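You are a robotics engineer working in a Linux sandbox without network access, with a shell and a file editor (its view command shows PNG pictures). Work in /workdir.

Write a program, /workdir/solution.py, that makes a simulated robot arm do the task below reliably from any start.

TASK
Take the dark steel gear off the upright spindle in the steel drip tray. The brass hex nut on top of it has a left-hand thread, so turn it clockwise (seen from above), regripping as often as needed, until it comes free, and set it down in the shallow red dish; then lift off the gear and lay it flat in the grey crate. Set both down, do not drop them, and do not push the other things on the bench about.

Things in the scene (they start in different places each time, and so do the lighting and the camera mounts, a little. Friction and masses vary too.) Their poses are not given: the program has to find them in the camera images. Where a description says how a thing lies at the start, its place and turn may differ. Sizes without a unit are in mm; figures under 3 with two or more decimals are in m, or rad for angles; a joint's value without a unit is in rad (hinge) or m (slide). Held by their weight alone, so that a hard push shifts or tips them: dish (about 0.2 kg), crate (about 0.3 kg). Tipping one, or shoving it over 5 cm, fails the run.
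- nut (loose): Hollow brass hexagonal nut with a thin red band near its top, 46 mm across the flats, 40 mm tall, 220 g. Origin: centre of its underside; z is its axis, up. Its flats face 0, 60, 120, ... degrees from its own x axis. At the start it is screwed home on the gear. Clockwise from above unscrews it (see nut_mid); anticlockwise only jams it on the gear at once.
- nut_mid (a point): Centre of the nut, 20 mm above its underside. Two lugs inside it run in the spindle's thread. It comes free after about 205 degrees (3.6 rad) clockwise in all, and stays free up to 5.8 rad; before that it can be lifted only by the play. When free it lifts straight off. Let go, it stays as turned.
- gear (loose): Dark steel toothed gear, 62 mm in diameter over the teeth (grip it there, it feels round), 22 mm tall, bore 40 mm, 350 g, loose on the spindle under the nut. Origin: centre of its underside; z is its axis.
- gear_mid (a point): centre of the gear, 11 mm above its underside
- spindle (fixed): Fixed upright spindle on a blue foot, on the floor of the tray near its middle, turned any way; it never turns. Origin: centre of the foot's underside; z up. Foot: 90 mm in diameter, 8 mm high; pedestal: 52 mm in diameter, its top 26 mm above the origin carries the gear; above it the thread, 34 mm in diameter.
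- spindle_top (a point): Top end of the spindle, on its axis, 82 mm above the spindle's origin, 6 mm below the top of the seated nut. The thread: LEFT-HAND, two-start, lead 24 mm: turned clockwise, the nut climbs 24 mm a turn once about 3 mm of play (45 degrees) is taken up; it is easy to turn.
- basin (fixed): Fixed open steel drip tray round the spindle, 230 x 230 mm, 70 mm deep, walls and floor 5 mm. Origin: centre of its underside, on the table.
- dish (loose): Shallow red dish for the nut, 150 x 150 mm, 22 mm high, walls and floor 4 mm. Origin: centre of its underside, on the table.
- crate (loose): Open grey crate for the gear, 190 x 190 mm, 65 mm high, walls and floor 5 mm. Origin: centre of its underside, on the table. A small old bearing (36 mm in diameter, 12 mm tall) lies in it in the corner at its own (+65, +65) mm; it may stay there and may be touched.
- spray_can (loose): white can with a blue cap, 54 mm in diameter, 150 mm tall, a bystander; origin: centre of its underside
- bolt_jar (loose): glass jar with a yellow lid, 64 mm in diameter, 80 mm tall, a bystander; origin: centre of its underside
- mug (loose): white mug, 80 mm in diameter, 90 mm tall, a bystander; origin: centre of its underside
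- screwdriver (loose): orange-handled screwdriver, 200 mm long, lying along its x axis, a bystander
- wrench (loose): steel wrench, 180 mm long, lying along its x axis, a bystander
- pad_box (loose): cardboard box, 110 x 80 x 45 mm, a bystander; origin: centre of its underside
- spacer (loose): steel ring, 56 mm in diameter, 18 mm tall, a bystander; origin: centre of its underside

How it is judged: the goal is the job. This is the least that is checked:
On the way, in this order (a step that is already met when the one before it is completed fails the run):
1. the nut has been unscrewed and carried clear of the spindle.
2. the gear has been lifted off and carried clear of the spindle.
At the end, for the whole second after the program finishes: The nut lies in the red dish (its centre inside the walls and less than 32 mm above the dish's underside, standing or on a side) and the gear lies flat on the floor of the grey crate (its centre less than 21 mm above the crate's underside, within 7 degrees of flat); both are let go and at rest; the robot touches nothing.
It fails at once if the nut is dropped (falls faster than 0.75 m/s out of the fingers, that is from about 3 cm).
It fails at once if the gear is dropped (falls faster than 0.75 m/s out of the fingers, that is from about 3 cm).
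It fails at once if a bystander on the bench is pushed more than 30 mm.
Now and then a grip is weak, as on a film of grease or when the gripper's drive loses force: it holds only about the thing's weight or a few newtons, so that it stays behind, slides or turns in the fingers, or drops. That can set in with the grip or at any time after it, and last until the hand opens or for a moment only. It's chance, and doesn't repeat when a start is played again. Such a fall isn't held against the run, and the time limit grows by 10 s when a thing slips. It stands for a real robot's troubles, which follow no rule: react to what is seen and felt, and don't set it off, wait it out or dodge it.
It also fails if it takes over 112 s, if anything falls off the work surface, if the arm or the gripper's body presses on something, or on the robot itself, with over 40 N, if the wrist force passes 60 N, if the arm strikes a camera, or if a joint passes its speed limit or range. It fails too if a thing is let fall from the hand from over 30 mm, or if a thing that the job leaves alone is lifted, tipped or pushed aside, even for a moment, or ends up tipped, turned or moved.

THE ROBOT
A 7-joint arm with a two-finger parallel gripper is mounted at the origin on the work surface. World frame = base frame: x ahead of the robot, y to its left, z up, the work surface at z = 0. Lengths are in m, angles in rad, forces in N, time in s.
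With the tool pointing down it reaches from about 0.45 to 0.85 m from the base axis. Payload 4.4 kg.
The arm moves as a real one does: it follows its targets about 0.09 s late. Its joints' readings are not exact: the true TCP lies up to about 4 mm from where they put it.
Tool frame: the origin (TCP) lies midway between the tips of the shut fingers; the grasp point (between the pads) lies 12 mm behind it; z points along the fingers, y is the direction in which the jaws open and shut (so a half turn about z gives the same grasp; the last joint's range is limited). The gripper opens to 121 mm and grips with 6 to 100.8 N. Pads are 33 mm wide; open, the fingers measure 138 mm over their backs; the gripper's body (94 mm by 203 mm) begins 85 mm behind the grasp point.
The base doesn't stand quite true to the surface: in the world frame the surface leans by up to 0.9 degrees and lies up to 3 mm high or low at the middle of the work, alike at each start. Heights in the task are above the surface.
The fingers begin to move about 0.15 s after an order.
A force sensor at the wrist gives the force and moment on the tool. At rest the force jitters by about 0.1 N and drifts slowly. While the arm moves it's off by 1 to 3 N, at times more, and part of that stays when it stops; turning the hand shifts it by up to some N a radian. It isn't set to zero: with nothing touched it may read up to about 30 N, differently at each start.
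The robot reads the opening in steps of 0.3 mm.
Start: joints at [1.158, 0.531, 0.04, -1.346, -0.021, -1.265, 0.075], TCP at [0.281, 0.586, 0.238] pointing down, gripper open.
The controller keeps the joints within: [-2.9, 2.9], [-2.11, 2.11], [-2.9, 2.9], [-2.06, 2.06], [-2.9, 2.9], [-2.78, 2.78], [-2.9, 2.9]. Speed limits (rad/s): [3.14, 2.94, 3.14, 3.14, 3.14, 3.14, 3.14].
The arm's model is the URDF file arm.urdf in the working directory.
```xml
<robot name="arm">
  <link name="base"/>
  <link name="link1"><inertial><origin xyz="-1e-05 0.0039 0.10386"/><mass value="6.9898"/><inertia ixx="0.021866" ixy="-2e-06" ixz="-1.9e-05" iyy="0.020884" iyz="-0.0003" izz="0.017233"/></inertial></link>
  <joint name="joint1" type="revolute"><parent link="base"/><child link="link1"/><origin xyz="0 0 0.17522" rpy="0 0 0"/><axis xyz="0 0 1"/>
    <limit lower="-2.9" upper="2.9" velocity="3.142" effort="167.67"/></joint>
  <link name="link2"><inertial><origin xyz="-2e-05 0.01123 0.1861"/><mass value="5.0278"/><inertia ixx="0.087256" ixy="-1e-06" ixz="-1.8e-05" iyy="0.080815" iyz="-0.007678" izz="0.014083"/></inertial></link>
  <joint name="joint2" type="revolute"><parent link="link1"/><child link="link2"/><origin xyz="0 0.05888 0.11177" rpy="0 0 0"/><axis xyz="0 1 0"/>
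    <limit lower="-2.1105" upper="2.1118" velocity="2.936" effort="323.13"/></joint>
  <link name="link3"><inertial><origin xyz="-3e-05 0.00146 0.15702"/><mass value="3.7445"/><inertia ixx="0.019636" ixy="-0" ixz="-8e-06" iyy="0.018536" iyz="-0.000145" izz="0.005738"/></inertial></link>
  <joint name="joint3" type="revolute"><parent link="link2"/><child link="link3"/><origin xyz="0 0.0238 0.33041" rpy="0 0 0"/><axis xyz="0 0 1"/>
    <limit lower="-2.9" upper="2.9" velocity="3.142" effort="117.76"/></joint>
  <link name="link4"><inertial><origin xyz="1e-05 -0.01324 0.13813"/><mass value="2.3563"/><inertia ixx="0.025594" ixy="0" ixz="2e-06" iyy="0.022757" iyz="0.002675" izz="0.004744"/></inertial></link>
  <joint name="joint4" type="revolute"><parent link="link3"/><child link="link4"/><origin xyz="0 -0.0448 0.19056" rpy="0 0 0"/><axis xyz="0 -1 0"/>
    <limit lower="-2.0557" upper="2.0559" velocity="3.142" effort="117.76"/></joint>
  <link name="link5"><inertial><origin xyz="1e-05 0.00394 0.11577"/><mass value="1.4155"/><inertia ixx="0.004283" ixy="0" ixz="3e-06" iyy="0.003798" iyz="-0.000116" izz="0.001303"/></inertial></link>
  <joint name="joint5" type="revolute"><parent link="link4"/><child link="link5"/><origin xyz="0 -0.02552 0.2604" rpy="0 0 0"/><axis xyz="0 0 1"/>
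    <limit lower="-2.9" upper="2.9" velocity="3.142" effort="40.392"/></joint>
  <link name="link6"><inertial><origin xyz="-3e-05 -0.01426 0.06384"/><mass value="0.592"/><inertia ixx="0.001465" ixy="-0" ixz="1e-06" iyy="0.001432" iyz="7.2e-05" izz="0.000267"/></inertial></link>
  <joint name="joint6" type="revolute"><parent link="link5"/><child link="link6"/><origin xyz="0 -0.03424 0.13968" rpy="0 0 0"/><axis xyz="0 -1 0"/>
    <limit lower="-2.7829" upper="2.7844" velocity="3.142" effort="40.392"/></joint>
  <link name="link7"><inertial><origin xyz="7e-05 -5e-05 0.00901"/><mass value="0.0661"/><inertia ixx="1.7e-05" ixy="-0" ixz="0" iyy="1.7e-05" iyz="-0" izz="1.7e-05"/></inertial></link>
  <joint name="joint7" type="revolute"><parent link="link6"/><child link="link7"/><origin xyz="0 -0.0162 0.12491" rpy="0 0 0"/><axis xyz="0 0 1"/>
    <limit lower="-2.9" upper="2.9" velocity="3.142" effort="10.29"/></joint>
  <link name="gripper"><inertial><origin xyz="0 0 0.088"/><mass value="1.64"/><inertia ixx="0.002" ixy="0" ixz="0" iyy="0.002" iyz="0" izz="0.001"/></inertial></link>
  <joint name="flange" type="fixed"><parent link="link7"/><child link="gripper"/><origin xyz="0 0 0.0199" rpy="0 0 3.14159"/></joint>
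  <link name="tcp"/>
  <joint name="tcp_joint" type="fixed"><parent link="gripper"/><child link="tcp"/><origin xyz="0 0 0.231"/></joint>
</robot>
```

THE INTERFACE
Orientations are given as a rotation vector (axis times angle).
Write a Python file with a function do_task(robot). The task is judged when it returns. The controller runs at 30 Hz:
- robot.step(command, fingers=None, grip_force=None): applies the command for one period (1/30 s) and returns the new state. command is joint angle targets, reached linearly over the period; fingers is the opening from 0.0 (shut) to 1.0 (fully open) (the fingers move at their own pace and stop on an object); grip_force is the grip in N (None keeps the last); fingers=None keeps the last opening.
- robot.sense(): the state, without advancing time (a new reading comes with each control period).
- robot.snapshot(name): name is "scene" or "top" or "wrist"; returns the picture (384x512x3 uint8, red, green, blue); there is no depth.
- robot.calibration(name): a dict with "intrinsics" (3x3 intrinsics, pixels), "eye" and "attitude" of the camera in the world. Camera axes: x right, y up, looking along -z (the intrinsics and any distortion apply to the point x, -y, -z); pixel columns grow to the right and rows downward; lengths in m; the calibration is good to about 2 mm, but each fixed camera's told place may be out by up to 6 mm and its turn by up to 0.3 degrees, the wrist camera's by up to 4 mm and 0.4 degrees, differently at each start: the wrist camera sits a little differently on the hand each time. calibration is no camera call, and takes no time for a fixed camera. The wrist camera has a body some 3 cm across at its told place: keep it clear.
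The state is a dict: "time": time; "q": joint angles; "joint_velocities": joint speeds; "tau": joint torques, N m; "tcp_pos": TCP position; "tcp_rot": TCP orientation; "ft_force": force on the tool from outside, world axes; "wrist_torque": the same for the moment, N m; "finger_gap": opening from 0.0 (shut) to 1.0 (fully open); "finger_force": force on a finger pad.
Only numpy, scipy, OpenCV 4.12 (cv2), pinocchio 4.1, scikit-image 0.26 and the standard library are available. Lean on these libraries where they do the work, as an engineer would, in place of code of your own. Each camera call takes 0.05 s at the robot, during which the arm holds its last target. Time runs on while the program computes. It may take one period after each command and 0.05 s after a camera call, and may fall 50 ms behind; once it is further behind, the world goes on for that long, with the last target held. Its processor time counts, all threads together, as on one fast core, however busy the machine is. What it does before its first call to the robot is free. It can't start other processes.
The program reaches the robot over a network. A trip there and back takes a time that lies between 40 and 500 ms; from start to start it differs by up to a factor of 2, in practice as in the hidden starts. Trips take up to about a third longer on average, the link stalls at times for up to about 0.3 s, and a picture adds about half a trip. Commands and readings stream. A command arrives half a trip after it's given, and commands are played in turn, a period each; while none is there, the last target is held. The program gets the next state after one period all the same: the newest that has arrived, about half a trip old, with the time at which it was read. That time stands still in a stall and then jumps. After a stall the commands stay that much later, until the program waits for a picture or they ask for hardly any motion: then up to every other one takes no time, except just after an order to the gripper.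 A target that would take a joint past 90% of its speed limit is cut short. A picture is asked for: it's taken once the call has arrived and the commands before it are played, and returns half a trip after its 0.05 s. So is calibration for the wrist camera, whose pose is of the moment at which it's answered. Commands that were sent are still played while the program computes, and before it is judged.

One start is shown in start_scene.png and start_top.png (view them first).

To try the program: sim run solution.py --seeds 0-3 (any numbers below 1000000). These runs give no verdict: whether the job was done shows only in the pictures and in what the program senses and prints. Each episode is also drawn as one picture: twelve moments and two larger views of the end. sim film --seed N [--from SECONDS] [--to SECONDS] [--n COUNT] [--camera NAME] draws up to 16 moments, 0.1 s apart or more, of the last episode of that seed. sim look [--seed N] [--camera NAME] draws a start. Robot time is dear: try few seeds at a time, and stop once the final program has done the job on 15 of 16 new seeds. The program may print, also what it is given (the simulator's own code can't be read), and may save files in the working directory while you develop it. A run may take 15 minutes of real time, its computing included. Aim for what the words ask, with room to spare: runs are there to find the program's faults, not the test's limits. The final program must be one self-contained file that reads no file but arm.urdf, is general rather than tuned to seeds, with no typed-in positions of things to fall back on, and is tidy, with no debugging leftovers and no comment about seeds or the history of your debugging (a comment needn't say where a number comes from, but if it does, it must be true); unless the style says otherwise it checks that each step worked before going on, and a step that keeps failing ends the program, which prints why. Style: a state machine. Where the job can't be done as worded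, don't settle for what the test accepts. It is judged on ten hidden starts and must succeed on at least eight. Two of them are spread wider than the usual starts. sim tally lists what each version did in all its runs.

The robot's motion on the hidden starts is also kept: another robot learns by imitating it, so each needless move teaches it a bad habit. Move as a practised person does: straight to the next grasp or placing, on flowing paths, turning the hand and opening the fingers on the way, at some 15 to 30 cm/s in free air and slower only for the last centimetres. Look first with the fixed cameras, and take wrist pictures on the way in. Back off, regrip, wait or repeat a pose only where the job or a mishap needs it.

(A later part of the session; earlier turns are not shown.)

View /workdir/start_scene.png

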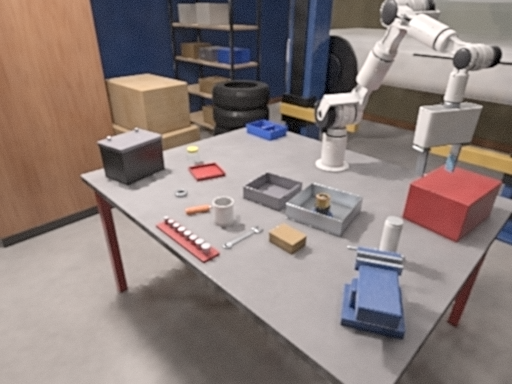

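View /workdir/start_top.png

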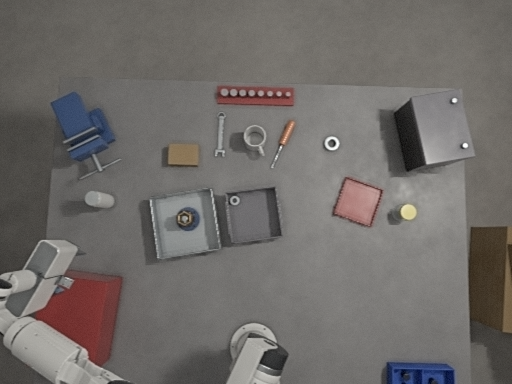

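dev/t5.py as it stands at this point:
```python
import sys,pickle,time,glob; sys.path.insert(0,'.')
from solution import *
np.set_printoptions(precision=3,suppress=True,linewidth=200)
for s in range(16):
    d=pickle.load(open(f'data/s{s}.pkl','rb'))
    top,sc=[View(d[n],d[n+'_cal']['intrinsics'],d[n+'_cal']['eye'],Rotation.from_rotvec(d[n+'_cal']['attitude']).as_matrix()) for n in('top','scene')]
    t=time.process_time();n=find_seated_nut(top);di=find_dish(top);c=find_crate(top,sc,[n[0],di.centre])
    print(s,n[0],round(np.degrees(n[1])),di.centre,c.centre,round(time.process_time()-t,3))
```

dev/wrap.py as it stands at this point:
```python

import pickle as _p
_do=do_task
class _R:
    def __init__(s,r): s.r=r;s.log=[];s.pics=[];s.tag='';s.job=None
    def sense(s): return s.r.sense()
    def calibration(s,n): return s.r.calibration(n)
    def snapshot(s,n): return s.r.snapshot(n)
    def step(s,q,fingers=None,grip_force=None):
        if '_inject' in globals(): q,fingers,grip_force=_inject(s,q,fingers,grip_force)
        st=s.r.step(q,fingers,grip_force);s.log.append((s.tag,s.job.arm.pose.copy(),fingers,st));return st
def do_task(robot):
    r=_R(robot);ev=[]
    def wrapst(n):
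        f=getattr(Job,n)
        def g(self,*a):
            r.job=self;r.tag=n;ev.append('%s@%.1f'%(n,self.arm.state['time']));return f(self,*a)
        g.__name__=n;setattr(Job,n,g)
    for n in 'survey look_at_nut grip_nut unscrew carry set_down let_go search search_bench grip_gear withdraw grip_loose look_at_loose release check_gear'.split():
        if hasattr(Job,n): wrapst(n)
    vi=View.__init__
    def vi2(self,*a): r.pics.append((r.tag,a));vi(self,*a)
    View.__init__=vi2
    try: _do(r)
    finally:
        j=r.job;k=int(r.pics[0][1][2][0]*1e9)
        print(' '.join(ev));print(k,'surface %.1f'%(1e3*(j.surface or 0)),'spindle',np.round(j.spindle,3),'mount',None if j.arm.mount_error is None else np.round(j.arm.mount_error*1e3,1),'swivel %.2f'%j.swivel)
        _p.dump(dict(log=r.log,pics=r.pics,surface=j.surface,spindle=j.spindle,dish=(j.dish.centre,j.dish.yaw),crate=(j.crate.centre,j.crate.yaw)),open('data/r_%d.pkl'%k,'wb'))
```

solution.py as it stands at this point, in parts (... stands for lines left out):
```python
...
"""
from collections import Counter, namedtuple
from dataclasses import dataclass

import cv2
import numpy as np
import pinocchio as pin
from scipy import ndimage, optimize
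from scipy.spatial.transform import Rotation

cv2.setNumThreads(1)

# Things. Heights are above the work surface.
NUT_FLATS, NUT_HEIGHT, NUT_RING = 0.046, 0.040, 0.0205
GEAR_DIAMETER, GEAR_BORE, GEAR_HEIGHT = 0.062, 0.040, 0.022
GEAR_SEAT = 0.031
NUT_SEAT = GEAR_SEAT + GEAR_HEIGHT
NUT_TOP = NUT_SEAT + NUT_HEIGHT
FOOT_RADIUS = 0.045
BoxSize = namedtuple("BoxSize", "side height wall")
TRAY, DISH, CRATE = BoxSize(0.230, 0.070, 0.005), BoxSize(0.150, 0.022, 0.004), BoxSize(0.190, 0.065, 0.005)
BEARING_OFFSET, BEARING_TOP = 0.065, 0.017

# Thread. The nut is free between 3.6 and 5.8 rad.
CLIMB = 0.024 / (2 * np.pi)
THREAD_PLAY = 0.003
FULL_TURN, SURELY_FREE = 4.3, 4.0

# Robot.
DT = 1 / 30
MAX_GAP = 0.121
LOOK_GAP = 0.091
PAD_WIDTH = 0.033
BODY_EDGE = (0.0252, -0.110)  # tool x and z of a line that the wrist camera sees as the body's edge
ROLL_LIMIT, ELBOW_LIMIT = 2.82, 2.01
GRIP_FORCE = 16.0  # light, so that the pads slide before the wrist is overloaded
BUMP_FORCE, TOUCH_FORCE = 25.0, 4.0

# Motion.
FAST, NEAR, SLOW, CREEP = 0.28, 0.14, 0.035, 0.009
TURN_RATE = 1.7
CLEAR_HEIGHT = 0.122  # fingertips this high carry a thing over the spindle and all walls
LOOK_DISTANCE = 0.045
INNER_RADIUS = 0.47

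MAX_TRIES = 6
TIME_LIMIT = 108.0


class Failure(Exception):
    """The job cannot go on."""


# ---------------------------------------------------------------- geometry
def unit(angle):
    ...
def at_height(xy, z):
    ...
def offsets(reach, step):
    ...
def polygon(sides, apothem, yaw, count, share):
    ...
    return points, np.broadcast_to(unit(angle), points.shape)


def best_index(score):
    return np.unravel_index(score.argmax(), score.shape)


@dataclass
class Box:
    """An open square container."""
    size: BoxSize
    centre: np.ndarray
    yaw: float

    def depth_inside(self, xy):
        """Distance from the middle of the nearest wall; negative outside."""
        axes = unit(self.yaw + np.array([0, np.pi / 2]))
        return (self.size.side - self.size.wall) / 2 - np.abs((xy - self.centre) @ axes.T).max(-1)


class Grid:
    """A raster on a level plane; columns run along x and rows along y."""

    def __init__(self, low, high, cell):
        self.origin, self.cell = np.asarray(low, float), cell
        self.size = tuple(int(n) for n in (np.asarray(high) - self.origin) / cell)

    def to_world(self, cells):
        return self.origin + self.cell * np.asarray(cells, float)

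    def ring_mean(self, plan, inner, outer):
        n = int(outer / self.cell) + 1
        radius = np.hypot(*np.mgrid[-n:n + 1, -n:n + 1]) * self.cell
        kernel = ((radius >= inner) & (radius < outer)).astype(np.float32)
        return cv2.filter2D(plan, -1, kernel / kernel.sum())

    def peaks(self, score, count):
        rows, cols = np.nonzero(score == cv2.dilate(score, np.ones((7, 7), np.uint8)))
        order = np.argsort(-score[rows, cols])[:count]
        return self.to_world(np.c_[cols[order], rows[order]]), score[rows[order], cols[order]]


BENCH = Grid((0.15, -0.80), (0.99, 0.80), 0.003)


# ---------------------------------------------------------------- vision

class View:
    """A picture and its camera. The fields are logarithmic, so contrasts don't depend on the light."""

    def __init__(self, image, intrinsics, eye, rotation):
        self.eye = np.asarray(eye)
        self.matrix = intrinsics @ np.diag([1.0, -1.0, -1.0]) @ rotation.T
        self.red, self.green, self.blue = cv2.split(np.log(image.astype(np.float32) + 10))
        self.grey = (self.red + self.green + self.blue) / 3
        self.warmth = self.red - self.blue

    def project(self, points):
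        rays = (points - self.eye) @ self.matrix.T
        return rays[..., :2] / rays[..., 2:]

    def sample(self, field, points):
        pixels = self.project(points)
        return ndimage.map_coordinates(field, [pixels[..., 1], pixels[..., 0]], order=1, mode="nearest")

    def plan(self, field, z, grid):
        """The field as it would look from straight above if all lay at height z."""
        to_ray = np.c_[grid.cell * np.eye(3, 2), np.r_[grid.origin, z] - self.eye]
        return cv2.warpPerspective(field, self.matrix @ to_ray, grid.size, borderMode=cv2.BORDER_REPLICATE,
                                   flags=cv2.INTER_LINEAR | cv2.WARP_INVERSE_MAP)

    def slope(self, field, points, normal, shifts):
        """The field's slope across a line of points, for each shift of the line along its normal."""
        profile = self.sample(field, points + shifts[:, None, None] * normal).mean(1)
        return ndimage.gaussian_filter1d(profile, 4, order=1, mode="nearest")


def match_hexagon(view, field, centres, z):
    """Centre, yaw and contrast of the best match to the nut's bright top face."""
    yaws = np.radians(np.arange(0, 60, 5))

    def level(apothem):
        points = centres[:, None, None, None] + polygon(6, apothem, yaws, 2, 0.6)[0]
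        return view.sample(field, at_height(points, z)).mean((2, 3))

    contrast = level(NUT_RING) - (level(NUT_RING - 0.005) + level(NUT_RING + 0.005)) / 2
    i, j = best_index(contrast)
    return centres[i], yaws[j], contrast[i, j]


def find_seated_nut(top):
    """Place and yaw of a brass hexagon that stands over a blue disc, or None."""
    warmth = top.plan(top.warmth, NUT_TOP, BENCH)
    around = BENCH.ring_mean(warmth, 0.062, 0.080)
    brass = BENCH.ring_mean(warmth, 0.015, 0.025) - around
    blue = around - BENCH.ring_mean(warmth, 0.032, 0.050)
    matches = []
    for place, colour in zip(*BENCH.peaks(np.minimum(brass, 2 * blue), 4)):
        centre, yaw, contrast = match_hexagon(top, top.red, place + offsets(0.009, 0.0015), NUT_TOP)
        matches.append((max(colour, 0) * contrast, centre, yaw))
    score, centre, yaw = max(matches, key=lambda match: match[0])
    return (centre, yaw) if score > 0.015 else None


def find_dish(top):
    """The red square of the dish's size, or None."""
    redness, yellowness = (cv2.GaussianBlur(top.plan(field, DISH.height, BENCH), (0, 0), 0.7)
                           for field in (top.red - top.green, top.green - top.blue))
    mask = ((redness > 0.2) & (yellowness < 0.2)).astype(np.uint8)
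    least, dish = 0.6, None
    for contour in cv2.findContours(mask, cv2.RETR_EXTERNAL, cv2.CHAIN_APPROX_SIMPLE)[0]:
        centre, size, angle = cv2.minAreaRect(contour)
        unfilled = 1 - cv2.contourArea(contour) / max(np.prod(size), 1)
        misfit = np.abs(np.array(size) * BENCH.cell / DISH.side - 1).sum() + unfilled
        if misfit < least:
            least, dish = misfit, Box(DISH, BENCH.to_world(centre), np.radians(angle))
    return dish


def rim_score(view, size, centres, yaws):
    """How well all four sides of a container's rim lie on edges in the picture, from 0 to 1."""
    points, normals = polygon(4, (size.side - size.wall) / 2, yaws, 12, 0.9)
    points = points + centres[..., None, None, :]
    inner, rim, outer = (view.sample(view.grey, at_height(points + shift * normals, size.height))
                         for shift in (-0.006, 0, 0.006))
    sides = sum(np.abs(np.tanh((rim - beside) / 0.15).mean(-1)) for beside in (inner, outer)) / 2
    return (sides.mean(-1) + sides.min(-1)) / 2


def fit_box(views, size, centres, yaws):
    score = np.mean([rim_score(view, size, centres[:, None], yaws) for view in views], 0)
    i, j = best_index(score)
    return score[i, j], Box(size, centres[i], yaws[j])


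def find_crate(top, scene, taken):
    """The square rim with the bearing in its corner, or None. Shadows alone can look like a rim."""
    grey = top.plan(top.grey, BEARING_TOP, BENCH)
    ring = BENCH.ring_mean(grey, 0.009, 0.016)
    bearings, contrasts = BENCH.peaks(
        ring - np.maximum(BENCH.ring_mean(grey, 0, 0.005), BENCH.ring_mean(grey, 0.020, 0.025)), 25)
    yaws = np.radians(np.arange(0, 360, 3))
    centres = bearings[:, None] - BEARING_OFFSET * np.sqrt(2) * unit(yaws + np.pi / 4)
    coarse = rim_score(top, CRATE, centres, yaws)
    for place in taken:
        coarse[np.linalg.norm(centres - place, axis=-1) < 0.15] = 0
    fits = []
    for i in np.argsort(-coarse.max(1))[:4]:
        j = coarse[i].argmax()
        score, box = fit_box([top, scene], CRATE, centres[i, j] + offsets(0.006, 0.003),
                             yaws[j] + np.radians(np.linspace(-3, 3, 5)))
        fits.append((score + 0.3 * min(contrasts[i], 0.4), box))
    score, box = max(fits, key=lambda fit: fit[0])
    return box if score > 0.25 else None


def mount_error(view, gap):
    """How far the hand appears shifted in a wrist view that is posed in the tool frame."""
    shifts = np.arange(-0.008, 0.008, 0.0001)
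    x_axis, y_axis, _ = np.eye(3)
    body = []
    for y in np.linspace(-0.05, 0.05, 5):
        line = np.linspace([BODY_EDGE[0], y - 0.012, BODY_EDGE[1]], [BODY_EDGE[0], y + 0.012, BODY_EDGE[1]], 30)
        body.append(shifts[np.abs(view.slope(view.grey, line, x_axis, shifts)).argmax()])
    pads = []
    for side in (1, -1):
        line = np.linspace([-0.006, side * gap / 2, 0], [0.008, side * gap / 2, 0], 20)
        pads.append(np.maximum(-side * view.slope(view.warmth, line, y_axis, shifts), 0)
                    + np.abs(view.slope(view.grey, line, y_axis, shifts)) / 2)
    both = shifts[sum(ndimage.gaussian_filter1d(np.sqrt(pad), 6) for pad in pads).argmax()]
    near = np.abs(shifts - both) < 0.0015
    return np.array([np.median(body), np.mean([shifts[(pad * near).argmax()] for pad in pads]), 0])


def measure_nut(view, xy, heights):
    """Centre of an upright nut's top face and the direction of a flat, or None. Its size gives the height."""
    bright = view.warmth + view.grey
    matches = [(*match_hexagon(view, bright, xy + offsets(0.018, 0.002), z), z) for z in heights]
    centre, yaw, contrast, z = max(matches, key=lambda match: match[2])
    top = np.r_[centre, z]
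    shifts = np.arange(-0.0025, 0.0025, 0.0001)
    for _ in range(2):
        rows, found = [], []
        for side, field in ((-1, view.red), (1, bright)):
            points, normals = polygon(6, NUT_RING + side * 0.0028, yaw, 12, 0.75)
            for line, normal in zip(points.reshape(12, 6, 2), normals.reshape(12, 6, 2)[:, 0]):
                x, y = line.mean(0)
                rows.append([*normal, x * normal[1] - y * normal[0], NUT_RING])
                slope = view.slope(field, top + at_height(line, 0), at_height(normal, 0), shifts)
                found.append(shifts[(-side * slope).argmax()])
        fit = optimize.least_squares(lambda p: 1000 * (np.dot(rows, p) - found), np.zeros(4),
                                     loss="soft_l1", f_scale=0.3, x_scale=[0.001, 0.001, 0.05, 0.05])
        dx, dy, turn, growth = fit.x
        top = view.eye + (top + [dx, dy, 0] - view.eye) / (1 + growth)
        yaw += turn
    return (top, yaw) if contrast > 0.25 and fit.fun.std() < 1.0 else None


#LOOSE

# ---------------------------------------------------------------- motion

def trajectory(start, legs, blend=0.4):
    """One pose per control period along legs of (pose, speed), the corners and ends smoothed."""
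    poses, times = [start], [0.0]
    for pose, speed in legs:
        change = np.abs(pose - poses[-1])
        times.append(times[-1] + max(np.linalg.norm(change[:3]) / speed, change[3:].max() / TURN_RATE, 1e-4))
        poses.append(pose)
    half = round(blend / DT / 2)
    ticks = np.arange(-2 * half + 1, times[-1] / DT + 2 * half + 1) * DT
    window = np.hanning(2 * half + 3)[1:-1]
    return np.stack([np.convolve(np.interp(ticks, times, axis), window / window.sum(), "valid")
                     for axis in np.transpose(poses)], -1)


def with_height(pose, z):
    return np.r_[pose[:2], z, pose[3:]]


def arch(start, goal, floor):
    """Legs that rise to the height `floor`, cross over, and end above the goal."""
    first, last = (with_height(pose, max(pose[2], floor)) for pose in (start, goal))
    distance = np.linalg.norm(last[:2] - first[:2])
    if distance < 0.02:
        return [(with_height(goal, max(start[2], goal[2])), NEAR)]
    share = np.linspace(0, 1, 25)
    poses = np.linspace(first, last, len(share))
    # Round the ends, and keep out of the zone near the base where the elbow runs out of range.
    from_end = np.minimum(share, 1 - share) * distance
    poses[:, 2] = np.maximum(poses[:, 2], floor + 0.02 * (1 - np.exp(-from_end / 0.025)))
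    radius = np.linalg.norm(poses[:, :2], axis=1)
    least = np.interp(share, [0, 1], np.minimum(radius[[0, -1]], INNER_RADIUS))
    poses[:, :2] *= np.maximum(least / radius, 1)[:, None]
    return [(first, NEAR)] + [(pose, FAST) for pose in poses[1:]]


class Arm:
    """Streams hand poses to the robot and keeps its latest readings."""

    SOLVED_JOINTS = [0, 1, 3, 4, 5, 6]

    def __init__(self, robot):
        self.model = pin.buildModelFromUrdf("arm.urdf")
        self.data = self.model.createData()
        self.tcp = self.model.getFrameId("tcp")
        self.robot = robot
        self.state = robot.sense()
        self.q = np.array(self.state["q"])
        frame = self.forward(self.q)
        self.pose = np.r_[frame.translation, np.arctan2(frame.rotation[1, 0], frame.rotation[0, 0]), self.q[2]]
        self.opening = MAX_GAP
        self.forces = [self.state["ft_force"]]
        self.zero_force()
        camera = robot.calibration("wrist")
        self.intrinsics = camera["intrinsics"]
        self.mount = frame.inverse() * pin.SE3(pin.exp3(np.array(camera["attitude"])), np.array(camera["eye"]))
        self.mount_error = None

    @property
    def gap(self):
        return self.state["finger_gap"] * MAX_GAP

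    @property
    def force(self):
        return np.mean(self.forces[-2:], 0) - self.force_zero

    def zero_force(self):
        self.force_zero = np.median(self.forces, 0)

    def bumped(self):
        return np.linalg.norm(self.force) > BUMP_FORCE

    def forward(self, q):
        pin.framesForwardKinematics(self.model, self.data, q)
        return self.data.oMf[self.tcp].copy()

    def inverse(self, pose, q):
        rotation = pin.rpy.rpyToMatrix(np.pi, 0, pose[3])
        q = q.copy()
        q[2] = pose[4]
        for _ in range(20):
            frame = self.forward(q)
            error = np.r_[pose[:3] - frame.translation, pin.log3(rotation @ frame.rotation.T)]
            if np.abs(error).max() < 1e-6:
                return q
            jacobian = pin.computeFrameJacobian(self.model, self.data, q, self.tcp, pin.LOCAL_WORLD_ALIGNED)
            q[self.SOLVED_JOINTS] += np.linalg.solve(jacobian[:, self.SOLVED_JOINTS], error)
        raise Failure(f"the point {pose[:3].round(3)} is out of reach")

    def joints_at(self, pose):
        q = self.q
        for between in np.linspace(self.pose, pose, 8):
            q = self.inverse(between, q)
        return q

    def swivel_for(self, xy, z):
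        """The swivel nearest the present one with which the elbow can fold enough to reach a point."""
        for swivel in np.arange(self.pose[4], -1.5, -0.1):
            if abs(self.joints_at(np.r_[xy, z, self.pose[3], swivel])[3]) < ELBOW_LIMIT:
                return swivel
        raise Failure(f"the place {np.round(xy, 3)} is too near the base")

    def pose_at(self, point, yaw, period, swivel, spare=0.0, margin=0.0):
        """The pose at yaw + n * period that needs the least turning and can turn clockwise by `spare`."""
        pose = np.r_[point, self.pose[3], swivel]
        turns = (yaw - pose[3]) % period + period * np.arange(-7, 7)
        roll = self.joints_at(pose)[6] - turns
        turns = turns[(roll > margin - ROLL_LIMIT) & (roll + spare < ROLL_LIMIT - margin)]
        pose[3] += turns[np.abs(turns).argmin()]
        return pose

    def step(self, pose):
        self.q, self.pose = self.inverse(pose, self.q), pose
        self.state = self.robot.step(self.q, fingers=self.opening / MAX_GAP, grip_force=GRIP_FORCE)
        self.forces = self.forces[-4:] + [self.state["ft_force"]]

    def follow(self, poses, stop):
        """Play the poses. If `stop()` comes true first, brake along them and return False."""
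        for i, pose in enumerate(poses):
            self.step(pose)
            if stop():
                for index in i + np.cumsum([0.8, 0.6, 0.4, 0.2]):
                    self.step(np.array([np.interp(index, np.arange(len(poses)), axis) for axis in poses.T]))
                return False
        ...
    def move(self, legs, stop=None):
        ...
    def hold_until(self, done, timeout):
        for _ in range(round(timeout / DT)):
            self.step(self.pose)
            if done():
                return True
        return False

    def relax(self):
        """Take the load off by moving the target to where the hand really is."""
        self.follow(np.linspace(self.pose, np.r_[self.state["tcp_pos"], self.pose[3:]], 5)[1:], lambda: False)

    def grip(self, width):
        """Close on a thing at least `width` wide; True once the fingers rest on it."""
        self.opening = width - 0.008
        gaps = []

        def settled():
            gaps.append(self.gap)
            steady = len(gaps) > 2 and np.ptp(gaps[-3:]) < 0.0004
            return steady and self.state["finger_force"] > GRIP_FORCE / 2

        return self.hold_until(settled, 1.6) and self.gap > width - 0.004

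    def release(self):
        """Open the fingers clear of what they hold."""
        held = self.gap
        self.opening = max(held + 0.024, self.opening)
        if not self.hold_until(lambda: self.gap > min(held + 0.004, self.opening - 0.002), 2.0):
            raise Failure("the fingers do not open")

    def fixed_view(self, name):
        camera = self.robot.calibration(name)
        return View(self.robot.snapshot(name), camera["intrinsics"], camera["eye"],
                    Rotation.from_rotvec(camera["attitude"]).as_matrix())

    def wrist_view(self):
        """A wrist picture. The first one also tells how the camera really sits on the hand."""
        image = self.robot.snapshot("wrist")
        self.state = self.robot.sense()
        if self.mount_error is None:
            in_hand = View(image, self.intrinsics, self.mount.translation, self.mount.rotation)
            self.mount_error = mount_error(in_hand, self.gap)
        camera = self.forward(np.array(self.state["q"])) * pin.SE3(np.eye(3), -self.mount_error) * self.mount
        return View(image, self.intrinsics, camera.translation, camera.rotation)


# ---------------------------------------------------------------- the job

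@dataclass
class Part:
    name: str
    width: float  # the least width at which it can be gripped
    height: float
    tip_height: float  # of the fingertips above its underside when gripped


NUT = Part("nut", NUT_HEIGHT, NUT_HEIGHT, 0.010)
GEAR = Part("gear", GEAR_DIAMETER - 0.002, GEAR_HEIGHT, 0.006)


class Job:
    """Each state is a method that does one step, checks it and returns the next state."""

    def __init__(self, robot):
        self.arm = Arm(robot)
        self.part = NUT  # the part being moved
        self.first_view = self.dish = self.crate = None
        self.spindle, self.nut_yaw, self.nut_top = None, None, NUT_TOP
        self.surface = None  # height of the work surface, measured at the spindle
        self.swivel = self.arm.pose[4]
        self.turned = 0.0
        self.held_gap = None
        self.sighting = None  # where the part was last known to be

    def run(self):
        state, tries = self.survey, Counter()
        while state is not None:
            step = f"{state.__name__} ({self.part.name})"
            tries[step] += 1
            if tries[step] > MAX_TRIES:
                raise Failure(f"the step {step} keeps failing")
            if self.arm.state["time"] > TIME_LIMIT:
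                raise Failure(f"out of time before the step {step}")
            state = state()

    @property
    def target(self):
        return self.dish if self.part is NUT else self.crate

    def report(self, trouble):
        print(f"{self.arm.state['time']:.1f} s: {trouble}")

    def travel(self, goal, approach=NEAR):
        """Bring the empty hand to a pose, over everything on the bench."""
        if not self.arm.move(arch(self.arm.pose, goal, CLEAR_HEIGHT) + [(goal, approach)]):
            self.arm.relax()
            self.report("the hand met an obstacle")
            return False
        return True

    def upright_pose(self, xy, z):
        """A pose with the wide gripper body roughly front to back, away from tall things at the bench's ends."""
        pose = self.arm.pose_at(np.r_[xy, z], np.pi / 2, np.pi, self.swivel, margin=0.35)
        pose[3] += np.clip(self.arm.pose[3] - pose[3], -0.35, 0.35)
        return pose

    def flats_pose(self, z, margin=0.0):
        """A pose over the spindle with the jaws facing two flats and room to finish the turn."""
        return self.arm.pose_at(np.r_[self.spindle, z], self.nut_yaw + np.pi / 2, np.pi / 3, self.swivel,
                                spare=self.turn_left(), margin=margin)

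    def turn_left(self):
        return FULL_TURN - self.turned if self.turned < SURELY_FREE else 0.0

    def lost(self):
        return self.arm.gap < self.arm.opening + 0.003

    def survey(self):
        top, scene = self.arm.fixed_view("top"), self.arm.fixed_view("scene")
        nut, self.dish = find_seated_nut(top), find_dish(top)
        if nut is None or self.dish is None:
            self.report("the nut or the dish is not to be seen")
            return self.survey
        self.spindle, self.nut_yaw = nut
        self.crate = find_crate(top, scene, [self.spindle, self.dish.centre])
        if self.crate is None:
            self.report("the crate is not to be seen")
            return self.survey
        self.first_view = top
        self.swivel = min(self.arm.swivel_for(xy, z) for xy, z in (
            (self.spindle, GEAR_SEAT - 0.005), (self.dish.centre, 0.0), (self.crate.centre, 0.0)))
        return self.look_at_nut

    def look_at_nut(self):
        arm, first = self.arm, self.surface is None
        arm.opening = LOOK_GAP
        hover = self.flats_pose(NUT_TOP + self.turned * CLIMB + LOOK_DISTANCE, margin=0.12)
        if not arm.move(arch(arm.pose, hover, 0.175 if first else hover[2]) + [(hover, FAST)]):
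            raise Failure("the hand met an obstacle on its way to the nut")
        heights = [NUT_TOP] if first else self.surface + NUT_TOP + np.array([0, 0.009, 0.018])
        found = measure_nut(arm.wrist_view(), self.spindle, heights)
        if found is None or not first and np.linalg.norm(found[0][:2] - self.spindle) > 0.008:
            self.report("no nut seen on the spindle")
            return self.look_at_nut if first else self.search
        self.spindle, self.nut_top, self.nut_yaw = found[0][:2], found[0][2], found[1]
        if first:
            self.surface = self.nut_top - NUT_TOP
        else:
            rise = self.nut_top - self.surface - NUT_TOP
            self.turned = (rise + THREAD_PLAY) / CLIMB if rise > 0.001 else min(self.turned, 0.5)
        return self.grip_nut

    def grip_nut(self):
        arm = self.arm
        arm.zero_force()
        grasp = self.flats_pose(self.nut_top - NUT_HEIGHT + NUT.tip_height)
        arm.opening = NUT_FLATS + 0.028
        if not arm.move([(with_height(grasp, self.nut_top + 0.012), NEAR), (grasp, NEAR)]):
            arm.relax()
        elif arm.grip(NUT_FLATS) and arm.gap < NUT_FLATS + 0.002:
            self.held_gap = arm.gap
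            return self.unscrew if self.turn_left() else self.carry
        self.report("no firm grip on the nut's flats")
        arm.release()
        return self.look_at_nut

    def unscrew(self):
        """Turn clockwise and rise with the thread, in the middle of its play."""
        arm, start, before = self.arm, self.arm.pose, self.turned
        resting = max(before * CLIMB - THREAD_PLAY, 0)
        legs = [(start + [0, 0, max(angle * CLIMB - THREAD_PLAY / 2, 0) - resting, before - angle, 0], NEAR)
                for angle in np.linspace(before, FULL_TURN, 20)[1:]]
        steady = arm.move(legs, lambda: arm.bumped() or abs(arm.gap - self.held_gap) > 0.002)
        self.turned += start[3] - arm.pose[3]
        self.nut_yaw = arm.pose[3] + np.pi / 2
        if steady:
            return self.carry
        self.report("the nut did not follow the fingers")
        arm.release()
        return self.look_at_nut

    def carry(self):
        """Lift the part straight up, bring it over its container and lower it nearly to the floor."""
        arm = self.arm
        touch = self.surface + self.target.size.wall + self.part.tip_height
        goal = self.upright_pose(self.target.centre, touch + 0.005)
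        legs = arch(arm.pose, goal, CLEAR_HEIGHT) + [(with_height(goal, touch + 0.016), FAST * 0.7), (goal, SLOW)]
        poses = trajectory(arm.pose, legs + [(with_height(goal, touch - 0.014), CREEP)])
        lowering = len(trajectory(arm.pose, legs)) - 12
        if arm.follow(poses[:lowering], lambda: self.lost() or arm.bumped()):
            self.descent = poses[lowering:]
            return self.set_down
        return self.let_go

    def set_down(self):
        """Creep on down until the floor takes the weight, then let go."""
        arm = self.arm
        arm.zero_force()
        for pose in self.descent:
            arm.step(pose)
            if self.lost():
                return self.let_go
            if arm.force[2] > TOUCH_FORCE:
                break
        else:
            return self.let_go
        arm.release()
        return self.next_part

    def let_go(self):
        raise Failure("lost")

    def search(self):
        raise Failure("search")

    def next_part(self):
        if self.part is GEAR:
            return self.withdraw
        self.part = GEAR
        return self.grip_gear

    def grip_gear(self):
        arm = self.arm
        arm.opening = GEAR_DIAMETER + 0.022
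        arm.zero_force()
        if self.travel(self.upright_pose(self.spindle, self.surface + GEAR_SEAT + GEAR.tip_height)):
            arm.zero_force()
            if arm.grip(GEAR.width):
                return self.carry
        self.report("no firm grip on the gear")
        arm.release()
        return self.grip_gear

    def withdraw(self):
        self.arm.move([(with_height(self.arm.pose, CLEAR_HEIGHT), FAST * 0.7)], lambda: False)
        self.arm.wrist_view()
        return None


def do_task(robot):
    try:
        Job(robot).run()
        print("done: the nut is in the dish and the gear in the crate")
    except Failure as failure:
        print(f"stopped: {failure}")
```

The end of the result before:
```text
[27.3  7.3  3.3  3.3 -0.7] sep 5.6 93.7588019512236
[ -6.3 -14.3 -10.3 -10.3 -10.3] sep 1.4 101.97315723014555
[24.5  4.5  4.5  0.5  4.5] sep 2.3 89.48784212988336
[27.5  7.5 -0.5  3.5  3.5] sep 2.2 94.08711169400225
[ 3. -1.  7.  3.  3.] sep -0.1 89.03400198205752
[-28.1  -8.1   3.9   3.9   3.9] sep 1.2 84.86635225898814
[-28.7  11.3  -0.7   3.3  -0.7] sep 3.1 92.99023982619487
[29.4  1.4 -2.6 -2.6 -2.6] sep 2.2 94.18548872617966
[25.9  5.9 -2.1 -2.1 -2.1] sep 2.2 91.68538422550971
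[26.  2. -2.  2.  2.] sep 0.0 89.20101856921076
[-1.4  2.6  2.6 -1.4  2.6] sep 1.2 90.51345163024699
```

```bash
cd /workdir; python3 - <<'E'
s=open('solution.py').read()
def rep(a,b):
    global s
    assert s.count(a)==1,(s.count(a),a)
    s=s.replace(a,b)
def between(a,b,new):
    global s
    i=s.index(a);j=s.index(b,i)
    s=s[:i]+new+s[j:]
rep("polygon(6, apothem, yaws, 2, 0.6)","polygon(6, apothem, yaws, 4, 0.95)")
between("def measure_nut(","# ---------------------------------------------------------------- motion",'''def measure_nut(view, xy, z):
    """Centre of an upright nut whose top is at height z, and the direction of a flat; or None."""
    bright = view.warmth + view.grey
    centre, yaw, contrast = match_hexagon(view, bright, xy + offsets(0.020, 0.002), z)
    shifts = np.arange(-0.0025, 0.0025, 0.0001)
    rows, found = [], []
    for side, field in ((-1, view.red), (1, bright)):
        points, normals = polygon(6, NUT_RING + side * 0.0028, yaw, 12, 0.75)
        for line, normal in zip(points.reshape(12, 6, 2), normals.reshape(12, 6, 2)[:, 0]):
            x, y = line.mean(0)
            rows.append([*normal, x * normal[1] - y * normal[0], NUT_RING])
            slope = view.slope(field, at_height(centre + line, z), at_height(normal, 0), shifts)
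            found.append(shifts[(-side * slope).argmax()])
    # Shift, turn and scale the hexagon onto the edges found; the misfit is in mm.
    fit = optimize.least_squares(lambda p: 1000 * (np.dot(rows, p) - found), np.zeros(4),
                                 loss="soft_l1", f_scale=0.3, x_scale=[0.001, 0.001, 0.05, 0.05])
    return (centre + fit.x[:2], yaw + fit.x[2]) if contrast > 0.25 and fit.fun.std() < 1.2 else None


def brass_mask(view):
    yellowness, warmth = (cv2.GaussianBlur(field, (0, 0), 0.8) for field in (view.green - view.blue, view.warmth))
    return ((yellowness > 0.13) & (warmth > 0.25)).astype(np.float32)


def nut_likeness(view, grid):
    """Map of how much each place looks like a brass patch of the nut's size."""
    brass = view.plan(brass_mask(view), 0.035, grid)
    return grid.ring_mean(brass, 0, 0.028) - grid.ring_mean(brass, 0.040, 0.052)


def gear_likeness(view, grid):
    """Map of how much each place is the centre of two round edges, the gear's bore and its rim."""
    grey = cv2.GaussianBlur(view.plan(view.grey, GEAR_HEIGHT + 0.004, grid), (0, 0), 0.0018 / grid.cell)
    slope = (cv2.Sobel(grey, -1, 1, 0) + 1j * cv2.Sobel(grey, -1, 0, 1)) / (8 * grid.cell)
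    edges = slope ** 2 / (np.abs(slope) ** 2 + 15 ** 2)
    n = int(GEAR_DIAMETER / 2 / grid.cell) + 3
    rows, cols = np.mgrid[-n:n + 1, -n:n + 1] * grid.cell
    scores = []
    for radius in (GEAR_BORE / 2, GEAR_DIAMETER / 2 - 0.001):
        ring = np.exp(-0.5 * ((np.hypot(rows, cols) - radius) / 0.0015) ** 2)
        kernel = ring / ring.sum() * np.exp(-2j * np.arctan2(rows, cols))
        scores.append(signal.fftconvolve(edges, kernel, "same").real)
    return ((np.mean(scores, 0) + np.min(scores, 0)) / 2).astype(np.float32)


def find_fallen(part, view, first_view, grid, spindle):
    """Where a fallen part lies, or None. Look-alikes that the first picture shows already don't count."""
    for place, score in zip(*grid.peaks(part.likeness(view, grid), 8)):
        if score < part.least_likeness:
            break
        if np.linalg.norm(place - spindle) < 0.045:
            continue
        if part is GEAR and view.sample(brass_mask(view), at_height(place + offsets(0.02, 0.004), 0.03)).mean() > 0.25:
            continue
        if part.likeness(first_view, Grid(place - 0.075, place + 0.075, 0.003))[18:33, 18:33].max() < 0.6 * score:
            return place
    return None


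def fit_fallen_nut(view, xy, floor):
    """Centre of a nut that stands or lies near xy, and the jaw directions and widths that suit it."""
    brass = brass_mask(view)
    pixels = np.argwhere(brass)[:, ::-1].astype(np.float32)
    near = np.linalg.norm(view.on_plane(pixels, floor + 0.025)[:, :2] - xy, axis=1) < 0.045
    outline = cv2.convexHull(pixels[near])
    hexagon = NUT_FLATS / np.sqrt(3) * unit(np.arange(6) * np.pi / 3)
    standing = np.array([[y, x, z] for x, y in hexagon for z in (0, NUT_HEIGHT)])
    lying = np.array([[along, x, y + NUT_FLATS / 2] for x, y in hexagon for along in (-NUT_HEIGHT / 2, NUT_HEIGHT / 2)])
    shapes = ((standing, 60, [(k * np.pi / 3, NUT_FLATS) for k in range(3)]),
              (lying, 180, [(0, NUT_HEIGHT), (np.pi / 2, np.ptp(hexagon[:, 0]))]))

    def middle(hull):
        moments = cv2.moments(hull)
        return view.on_plane(np.array([moments["m10"], moments["m01"]]) / moments["m00"], floor + 0.02)

    fits = []
    for corners, span, grips in shapes:
        for yaw in np.radians(np.arange(0, span, 5)):
            turned = Rotation.from_euler("z", yaw).apply(corners)
            base = np.r_[xy, floor]
            for _ in range(2):
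                hull = cv2.convexHull(view.project(base + turned).astype(np.float32))
                base = base + middle(outline) - middle(hull)
            shared = cv2.intersectConvexConvex(hull, outline)[0]
            overlap = shared / (cv2.contourArea(hull) + cv2.contourArea(outline) - shared)
            fits.append((overlap, base[:2], [(yaw + angle, width) for angle, width in grips]))
    return max(fits, key=lambda fit: fit[0])[1:]


''')
rep("from scipy import ndimage, optimize","from scipy import ndimage, optimize, signal")
rep("    def sample(self, field, points):",'''    def on_plane(self, pixels, z):
        rays = at_height(pixels, 1.0) @ np.linalg.inv(self.matrix).T
        return self.eye + rays * (z - self.eye[2]) / rays[..., 2:]

    def sample(self, field, points):''')
between("    def zero_force(self):","    def bumped",'''    def zero_force(self, periods=5):
        self.force_zero = np.median(self.forces[-periods:], 0)

''')
rep("self.forces[-2:]","self.forces[-3:]")
rep('self.forces = self.forces[-4:] + [self.state["ft_force"]]','self.forces.append(self.state["ft_force"])')
between("    def relax(self):","    def grip(self",'''    def relax(self):
        """Take the load off by moving the target a little towards where the hand really is."""
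        give = np.clip(self.state["tcp_pos"] - self.pose[:3], -0.003, 0.003)
        for pose in np.linspace(self.pose, self.pose + np.r_[0.9 * give, 0, 0], 5)[1:]:
            self.step(pose)

''')
between("    def release(self):","    def fixed_view",'''    def release(self, room=0.024):
        """Open the fingers clear of what they hold, and take the load off the arm meanwhile."""
        held = self.gap
        self.opening = min(held + room, MAX_GAP)
        self.relax()
        if not self.hold_until(lambda: self.gap > held + 0.003, 2.0):
            raise Failure("the fingers do not open")

''')
between("    def wrist_view(self):","# ---------------------------------------------------------------- the job",'''    def wrist_view(self):
        """A wrist picture at the end of a move. The first also tells how the camera sits on the hand."""
        for _ in range(2):
            self.step(self.pose)
        image = self.robot.snapshot("wrist")
        if self.mount_error is None:
            in_hand = View(image, self.intrinsics, self.mount.translation, self.mount.rotation)
            self.mount_error = mount_error(in_hand, self.opening)
        camera = self.forward(self.q) * pin.SE3(np.eye(3), -self.mount_error) * self.mount
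        return View(image, self.intrinsics, camera.translation, camera.rotation)


''')
between("@dataclass\nclass Part","def do_task",'''@dataclass
class Part:
    name: str
    tip_height: float  # of the fingertips above its underside when it is gripped
    likeness: callable
    least_likeness: float


NUT = Part("nut", 0.010, nut_likeness, 0.25)
GEAR = Part("gear", 0.006, gear_likeness, 0.22)


class Job:
    """Each state is a method that does one step, checks it and returns the next state.

    survey > look_at_nut > grip_nut > unscrew > carry > set_down > grip_gear > carry > set_down > withdraw.
    A part that slips leads to let_go, then to a new grip at the spindle or to search and grip_fallen.
    """

    def __init__(self, robot):
        self.arm = Arm(robot)
        self.part = NUT  # the part being moved
        self.first_views = self.dish = self.crate = self.tray = self.spindle = None
        self.swivel = self.arm.pose[4]
        self.nut_yaw = None
        self.nut_measured = False
        self.turned = 0.0  # clockwise turn that the nut has surely made
        self.descent = None  # the poses left for set_down
        self.sighting = None  # where a part that slipped was last known to be
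        self.grips = None  # jaw directions and widths that suit a fallen part

    def run(self):
        state, tries = self.survey, Counter()
        while state is not None:
            step = f"{state.__name__} ({self.part.name})"
            tries[step] += 1
            if tries[step] > MAX_TRIES:
                raise Failure(f"the step {step} keeps failing")
            state = state()

    # Helpers

    @property
    def target(self):
        return self.dish if self.part is NUT else self.crate

    @property
    def nut_rise(self):
        return max(self.turned * CLIMB - THREAD_PLAY, 0)

    @property
    def turn_left(self):
        return FULL_TURN - self.turned if self.turned < SURELY_FREE else 0.0

    def report(self, trouble):
        print(f"{self.arm.state['time']:.1f} s: {trouble}")

    def travel(self, goal, floor=CLEAR_HEIGHT):
        """Bring the empty hand to a pose in free air."""
        self.arm.zero_force(30)
        if not self.arm.move(arch(self.arm.pose, goal, floor) + [(goal, FAST)]):
            self.arm.relax()
            raise Failure("the hand met an obstacle in what should be free air")

    def upright_pose(self, xy, z):
        """A pose with the wide gripper body roughly front to back, away from tall things at the bench's ends."""
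        pose = self.arm.pose_at(np.r_[xy, z], np.pi / 2, np.pi, self.swivel, margin=0.35)
        pose[3] += np.clip(self.arm.pose[3] - pose[3], -0.35, 0.35)
        return pose

    def flats_pose(self, z, margin=0.0):
        """A pose over the spindle with the jaws facing two flats and room to finish the turn."""
        return self.arm.pose_at(np.r_[self.spindle, z], self.nut_yaw + np.pi / 2, np.pi / 3, self.swivel,
                                spare=self.turn_left, margin=margin)

    def floor_at(self, xy):
        return max(box.size.wall * (box.depth_inside(xy) > 0) for box in (self.tray, self.dish, self.crate))

    def clearance(self, xy, direction, width):
        """The least distance from walls and spindle of the room that the fingers need to close on a thing."""
        across = np.linspace(width / 2, width / 2 + FINGER_ROOM / 2 + FINGER_THICKNESS, 5)
        points = np.array([xy + side * a * unit(direction) + b * unit(direction + np.pi / 2)
                           for side in (1, -1) for a in across for b in np.linspace(-0.5, 0.5, 3) * PAD_WIDTH])
        distances = [np.linalg.norm(points - self.spindle, axis=1) - PEDESTAL_RADIUS]
        for box in (self.tray, self.dish, self.crate):
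            distances.append(box.depth_inside(points) * np.sign(box.depth_inside(xy)))
        return np.min(distances)

    def lies_in_target(self, xy):
        if self.part is NUT:
            return self.dish.depth_inside(xy) > 0.030
        bearing = self.crate.centre + BEARING_OFFSET * unit(self.crate.yaw + np.pi / 4)
        return self.crate.depth_inside(xy) > 0.024 and np.linalg.norm(xy - bearing) > 0.048

    def look_down(self):
        """A wrist picture and the place at which it shows the loose part, if it does."""
        view, here = self.arm.wrist_view(), self.arm.pose[:2]
        reach = self.arm.pose[2]
        return view, find_fallen(self.part, view, self.first_views[0], Grid(here - reach, here + reach, 0.002),
                                 self.spindle)

    def after_placing(self):
        if self.part is GEAR:
            return None
        self.part = GEAR
        return self.grip_gear

    # States

    def survey(self):
        top, scene = self.first_views = self.arm.fixed_view("top"), self.arm.fixed_view("scene")
        nut, self.dish = find_seated_nut(top), find_dish(top)
        if nut is None or self.dish is None:
            self.report("the nut or the dish is not to be seen")
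            return self.survey
        self.spindle, self.nut_yaw = nut
        self.crate = find_crate(top, scene, [self.spindle, self.dish.centre])
        if self.crate is None:
            self.report("the crate is not to be seen")
            return self.survey
        self.swivel = min(self.arm.swivel_for(xy, z) for xy, z in (
            (self.spindle, GEAR_SEAT), (self.dish.centre, 0.0), (self.crate.centre, 0.0)))
        return self.look_at_nut

    def look_at_nut(self):
        self.arm.opening = LOOK_GAP
        top = NUT_TOP + self.nut_rise
        self.travel(self.flats_pose(top + LOOK_DISTANCE, margin=0.12),
                    CLEAR_HEIGHT if self.nut_measured else ENTRY_HEIGHT)
        found = measure_nut(self.arm.wrist_view(), self.spindle, top)
        if found is None:
            self.report("no nut seen on the spindle")
            self.sighting = self.spindle
            return self.search if self.nut_measured else self.look_at_nut
        centre, yaw = found
        if self.nut_measured:
            # The flats repeat every 60 degrees: take the least turn that explains them.
            self.turned += (self.nut_yaw - yaw + 0.3) % (np.pi / 3) - 0.3
        else:
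            self.spindle, self.nut_measured = centre, True
        self.nut_yaw = yaw
        return self.grip_nut

    def grip_nut(self):
        arm = self.arm
        grasp = self.flats_pose(NUT_SEAT + self.nut_rise + NUT.tip_height)
        arm.opening = NUT_FLATS + FINGER_ROOM
        arm.zero_force()
        if arm.move([(with_height(grasp, NUT_TOP + self.nut_rise + 0.012), NEAR), (grasp, NEAR)]):
            if arm.grip(NUT_FLATS) and arm.gap < NUT_FLATS + 0.002:
                return self.unscrew if self.turn_left else self.carry
        self.report("no firm grip on the nut's flats")
        arm.release()
        return self.look_at_nut

    def unscrew(self):
        """Turn clockwise and rise with the thread, in the middle of its play."""
        arm, start, before, roll = self.arm, self.arm.pose, self.turned, self.arm.q[6]
        legs = [(start + [0, 0, max(angle * CLIMB - THREAD_PLAY / 2, 0) - self.nut_rise, before - angle, 0], NEAR)
                for angle in np.linspace(before, FULL_TURN, 20)[1:]]
        followed = 0.0

        def trouble():
            nonlocal followed
            if arm.bumped() or abs(arm.gap - NUT_FLATS) > 0.0025:
                return True
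            followed = arm.state["q"][6] - roll
            return False

        done = arm.move(legs, trouble)
        turn = start[3] - arm.pose[3] if done else followed
        self.turned, self.nut_yaw = before + turn, self.nut_yaw - turn
        if done:
            return self.carry
        self.report("the nut did not follow the fingers")
        arm.release()
        return self.look_at_nut

    def grip_gear(self):
        arm = self.arm
        arm.opening = GEAR_DIAMETER + FINGER_ROOM
        grasp = self.upright_pose(self.spindle, GEAR_SEAT + GEAR.tip_height)
        arm.zero_force(30)
        arrived = arm.move(arch(arm.pose, grasp, CLEAR_HEIGHT)
                           + [(with_height(grasp, NUT_SEAT + 0.010), DESCENT), (grasp, NEAR)])
        if arrived and arm.grip(GEAR_DIAMETER):
            return self.carry
        self.report("no firm grip on the gear")
        empty = not arrived or arm.empty()
        arm.release(FINGER_ROOM)
        self.sighting = self.spindle
        return self.search if empty else self.grip_gear

    def carry(self):
        """Lift the part straight up, bring it over its container and lower it nearly to the floor."""
        arm, start = self.arm, self.arm.pose
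        touch = self.target.size.wall + self.part.tip_height
        goal = self.upright_pose(self.target.centre, touch + 0.005)
        legs = arch(start, goal, CLEAR_HEIGHT) + [(with_height(goal, touch + 0.016), DESCENT), (goal, SLOW)]
        poses = trajectory(start, legs + [(with_height(goal, touch - 0.014), CREEP)])
        low = np.flatnonzero(poses[:, 2] > touch + 0.016)[-1]
        pull = 0.0

        def trouble():
            nonlocal pull
            pull = max(pull, -arm.force[2])
            self.sighting = arm.state["tcp_pos"][:2] if not arm.empty() else self.sighting
            return arm.empty() or np.linalg.norm(arm.force) > JAM_FORCE

        self.sighting = start[:2]
        if arm.follow(poses[:low], trouble):
            self.descent = poses[low:]
            return self.set_down
        if self.part is NUT and pull > CAUGHT_FORCE and np.linalg.norm(self.sighting - self.spindle) < 0.01:
            self.report("the thread still holds the nut")
            self.turned = max(min(self.turned, FULL_TURN) - np.pi / 3, 0)
        return self.let_go

    def set_down(self):
        """Creep on down until the floor takes the weight, then let go."""
        arm = self.arm
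        arm.zero_force(30)
        near_floor = self.target.size.wall + self.part.tip_height + 0.007
        for pose in self.descent:
            arm.step(pose)
            self.sighting = arm.state["tcp_pos"][:2]
            if arm.empty():
                break
            if arm.force[2] > (TOUCH_FORCE if arm.state["tcp_pos"][2] < near_floor else CAUGHT_FORCE):
                arm.release()
                return self.after_placing() or self.withdraw
        return self.let_go

    def withdraw(self):
        """Rise out of the crate and see that the gear lies in it."""
        self.travel(with_height(self.arm.pose, CLEAR_HEIGHT))
        _, place = self.look_down()
        if place is not None and self.lies_in_target(place):
            return None
        self.report("the gear is not seen on the crate's floor")
        self.sighting = self.crate.centre
        return self.search

    def let_go(self):
        """After a slip or a jam: open the hand and go back to where the part must be."""
        arm = self.arm
        self.report(f"the {self.part.name} slipped or stuck")
        if not arm.empty():
            arm.relax()
            arm.hold_until(arm.empty, 0.5)
            at_spindle = np.linalg.norm(arm.pose[:2] - self.spindle) < 0.01
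            if not (arm.empty() or at_spindle or arm.pose[2] < 0.03):
                return self.carry
            arm.release()
        if np.linalg.norm(self.sighting - self.spindle) < 0.01:
            return self.look_at_nut if self.part is NUT else self.grip_gear
        return self.search

    def search(self):
        """Look for a fallen part from above the place where it was last known to be."""
        arm = self.arm
        arm.opening = LOOK_GAP
        self.tray = self.tray or find_tray(self.first_views, self.spindle)
        self.swivel = arm.swivel_for(self.sighting, SEARCH_HEIGHT)
        self.travel(self.upright_pose(self.sighting, SEARCH_HEIGHT))
        view, place = self.look_down()
        if place is None:
            return self.search_bench
        self.sighting = place
        if self.lies_in_target(place):
            return self.after_placing()
        if np.linalg.norm(place - arm.pose[:2]) > 0.10:
            return self.search
        if self.part is NUT:
            self.sighting, self.grips = fit_fallen_nut(view, place, self.floor_at(place))
        else:
            self.grips = [(direction, GEAR_DIAMETER) for direction in np.radians(np.arange(0, 180, 10))]
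        return self.grip_fallen

    def search_bench(self):
        """Take the arm out of the top camera's way and look for the fallen part on the whole bench."""
        self.travel(self.arm.home, ENTRY_HEIGHT)
        place = find_fallen(self.part, self.arm.fixed_view("top"), self.first_views[0], BENCH, self.spindle)
        if place is None:
            raise Failure(f"the {self.part.name} has fallen and is not to be seen")
        self.sighting = place
        return self.search

    def grip_fallen(self):
        """Grip a fallen part from the side on which the fingers have room."""
        arm, xy = self.arm, self.sighting
        direction, width = max(self.grips, key=lambda grip: min(self.clearance(xy, *grip), 0.015)
                               + 0.003 * abs(np.cos(grip[0])) - 0.5 * grip[1])
        if self.clearance(xy, direction, width) < -0.004:
            raise Failure(f"the {self.part.name} lies where the fingers have no room")
        z = self.floor_at(xy) + self.part.tip_height
        self.swivel = arm.swivel_for(xy, z)
        grasp = arm.pose_at(np.r_[xy, z], direction + np.pi / 2, np.pi, self.swivel)
        arm.opening = width + FINGER_ROOM
        arm.zero_force()
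        tight = self.clearance(xy, direction, width) < 0.012
        legs = [(with_height(grasp, CLEAR_HEIGHT), FAST), (with_height(grasp, TRAY.height + 0.01), DESCENT),
                (grasp, SLOW if tight else NEAR / 2)]
        if arm.move(legs, lambda: arm.force[2] > 2 * TOUCH_FORCE):
            if arm.grip(NUT_HEIGHT if self.part is NUT else GEAR_DIAMETER):
                return self.carry
        self.report(f"no firm grip on the fallen {self.part.name}")
        arm.release(0.012)
        return self.search


''')
rep("def mount_error(view, gap):",'''def find_tray(views, spindle):
    _, tray = fit_box(views, TRAY, spindle + offsets(0.036, 0.006), np.radians(np.arange(0, 90, 4)))
    return fit_box(views, TRAY, tray.centre + offsets(0.006, 0.002), tray.yaw + np.radians(np.arange(-3, 4)))[1]


def mount_error(view, gap):''')
rep("BEARING_OFFSET * np.sqrt(2) * unit","BEARING_OFFSET * unit")
rep("BEARING_OFFSET, BEARING_TOP = 0.065, 0.017","BEARING_OFFSET, BEARING_TOP = 0.065 * np.sqrt(2), 0.017")
rep("FOOT_RADIUS = 0.045","PEDESTAL_RADIUS = 0.026")
rep("PAD_WIDTH = 0.033\n","PAD_WIDTH, FINGER_THICKNESS = 0.033, 0.009\nFINGER_ROOM = 0.024  # the jaws open this much wider than what they are to grip\n")
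rep("BUMP_FORCE, TOUCH_FORCE = 25.0, 4.0","TOUCH_FORCE, CAUGHT_FORCE, BUMP_FORCE, JAM_FORCE = 3.5, 12.0, 25.0, 40.0")
rep("FAST, NEAR, SLOW, CREEP = 0.28, 0.14, 0.035, 0.009","FAST, DESCENT, NEAR, SLOW, CREEP = 0.28, 0.20, 0.14, 0.035, 0.009")
rep("LOOK_DISTANCE = 0.045\n","ENTRY_HEIGHT = 0.175  # above the tall things between the start pose and the work\nSEARCH_HEIGHT = 0.22\nLOOK_DISTANCE = 0.045\n")
rep("MAX_TRIES = 6\nTIME_LIMIT = 108.0\n","MAX_TRIES = 7\n")
rep("def release(self, room=0.024)","def release(self, room=FINGER_ROOM)")
rep("        self.opening = MAX_GAP\n","        self.home = self.pose\n        self.opening = MAX_GAP\n")
rep("    def bumped(self):",'''    def empty(self):
        """Whether closing fingers have met nothing."""
        return self.gap < self.opening + 0.003

    def bumped(self):''')
rep("self.hold_until(settled, 1.6) and self.gap > width - 0.004","self.hold_until(lambda: settled() or self.empty(), 1.6) and settled() and not self.empty()")
rep("return [(with_height(goal, max(start[2], goal[2])), NEAR)]","return [(with_height(goal, max(start[2], goal[2])), DESCENT)]")
open('solution.py','w').write(s)
E
sed -i 's/grip_loose/grip_fallen/; s/.surface %.1f.%(1e3\*(j.surface or 0)),//; s/surface=j.surface,//' dev/wrap.py
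python3 dev/t5.py | head -3; cat solution.py dev/wrap.py > e1.py && sim run e1.py --seeds 5-8
```

```text
0 [ 0.42  -0.155] 0 [0.43  0.333] [0.535 0.105] 0.126
1 [0.428 0.331] 25 [ 0.592 -0.31 ] [0.619 0.116] 0.116
2 [ 0.628 -0.105] 25 [0.581 0.178] [ 0.388 -0.335] 0.12
seed 5: ran (24.82 s, 0.09 s of it while the program computed)
  peaks (forces smoothed over 0.04 s; joint_speed as a share of its limit): {'wrist_N': 24.95, 'joint_speed': 0.54}
  printed:
    done: the nut is in the dish and the gear in the crate
    survey@0.0 look_at_nut@0.0 grip_nut@4.8 unscrew@6.9 carry@9.8 set_down@11.6 grip_gear@13.4 carry@16.7 set_down@20.2 withdraw@22.0
    414232118 spindle [ 0.538 -0.228] mount [3.6 0.8 0. ] swivel 0.04
seed 6: ran (26.52 s, 0.09 s of it while the program computed)
  peaks (forces smoothed over 0.04 s; joint_speed as a share of its limit): {'wrist_N': 24.23, 'joint_speed': 0.54}
  printed:
    done: the nut is in the dish and the gear in the crate
    survey@0.0 look_at_nut@0.0 grip_nut@4.8 unscrew@6.9 carry@9.9 set_down@12.1 grip_gear@14.1 carry@17.9 set_down@21.5 withdraw@23.6
    441379944 spindle [ 0.603 -0.255] mount [-2.   0.9  0. ] swivel 0.04
seed 7: ran (28.49 s, 0.09 s of it while the program computed)
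  peaks (forces smoothed over 0.04 s; joint_speed as a share of its limit): {'wrist_N': 24.14, 'joint_speed': 0.54}
  printed:
    done: the nut is in the dish and the gear in the crate
    survey@0.0 look_at_nut@0.0 grip_nut@5.2 unscrew@7.2 carry@10.1 set_down@13.7 grip_gear@15.8 carry@20.9 set_down@23.8 withdraw@25.7
    401127582 spindle [ 0.492 -0.385] mount [-0.9 -0.2  0. ] swivel -0.16
seed 8: ran (23.87 s, 0.09 s of it while the program computed)
  peaks (forces smoothed over 0.04 s; joint_speed as a share of its limit): {'wrist_N': 22.42, 'joint_speed': 0.55}
  printed:
    done: the nut is in the dish and the gear in the crate
    survey@0.0 look_at_nut@0.0 grip_nut@3.6 unscrew@5.7 carry@8.7 set_down@11.0 grip_gear@12.8 carry@16.7 set_down@19.1 withdraw@20.9
    436195376 spindle [0.421 0.077] mount [-1.8 -0.9  0. ] swivel -0.66
seed 5 drawn, picture: /workdir/pics/film_37_5.png
seed 6 drawn, picture: /workdir/pics/film_37_6.png
seed 7 drawn, picture: /workdir/pics/film_37_7.png
seed 8 drawn, picture: /workdir/pics/film_37_8.png
4 run
```

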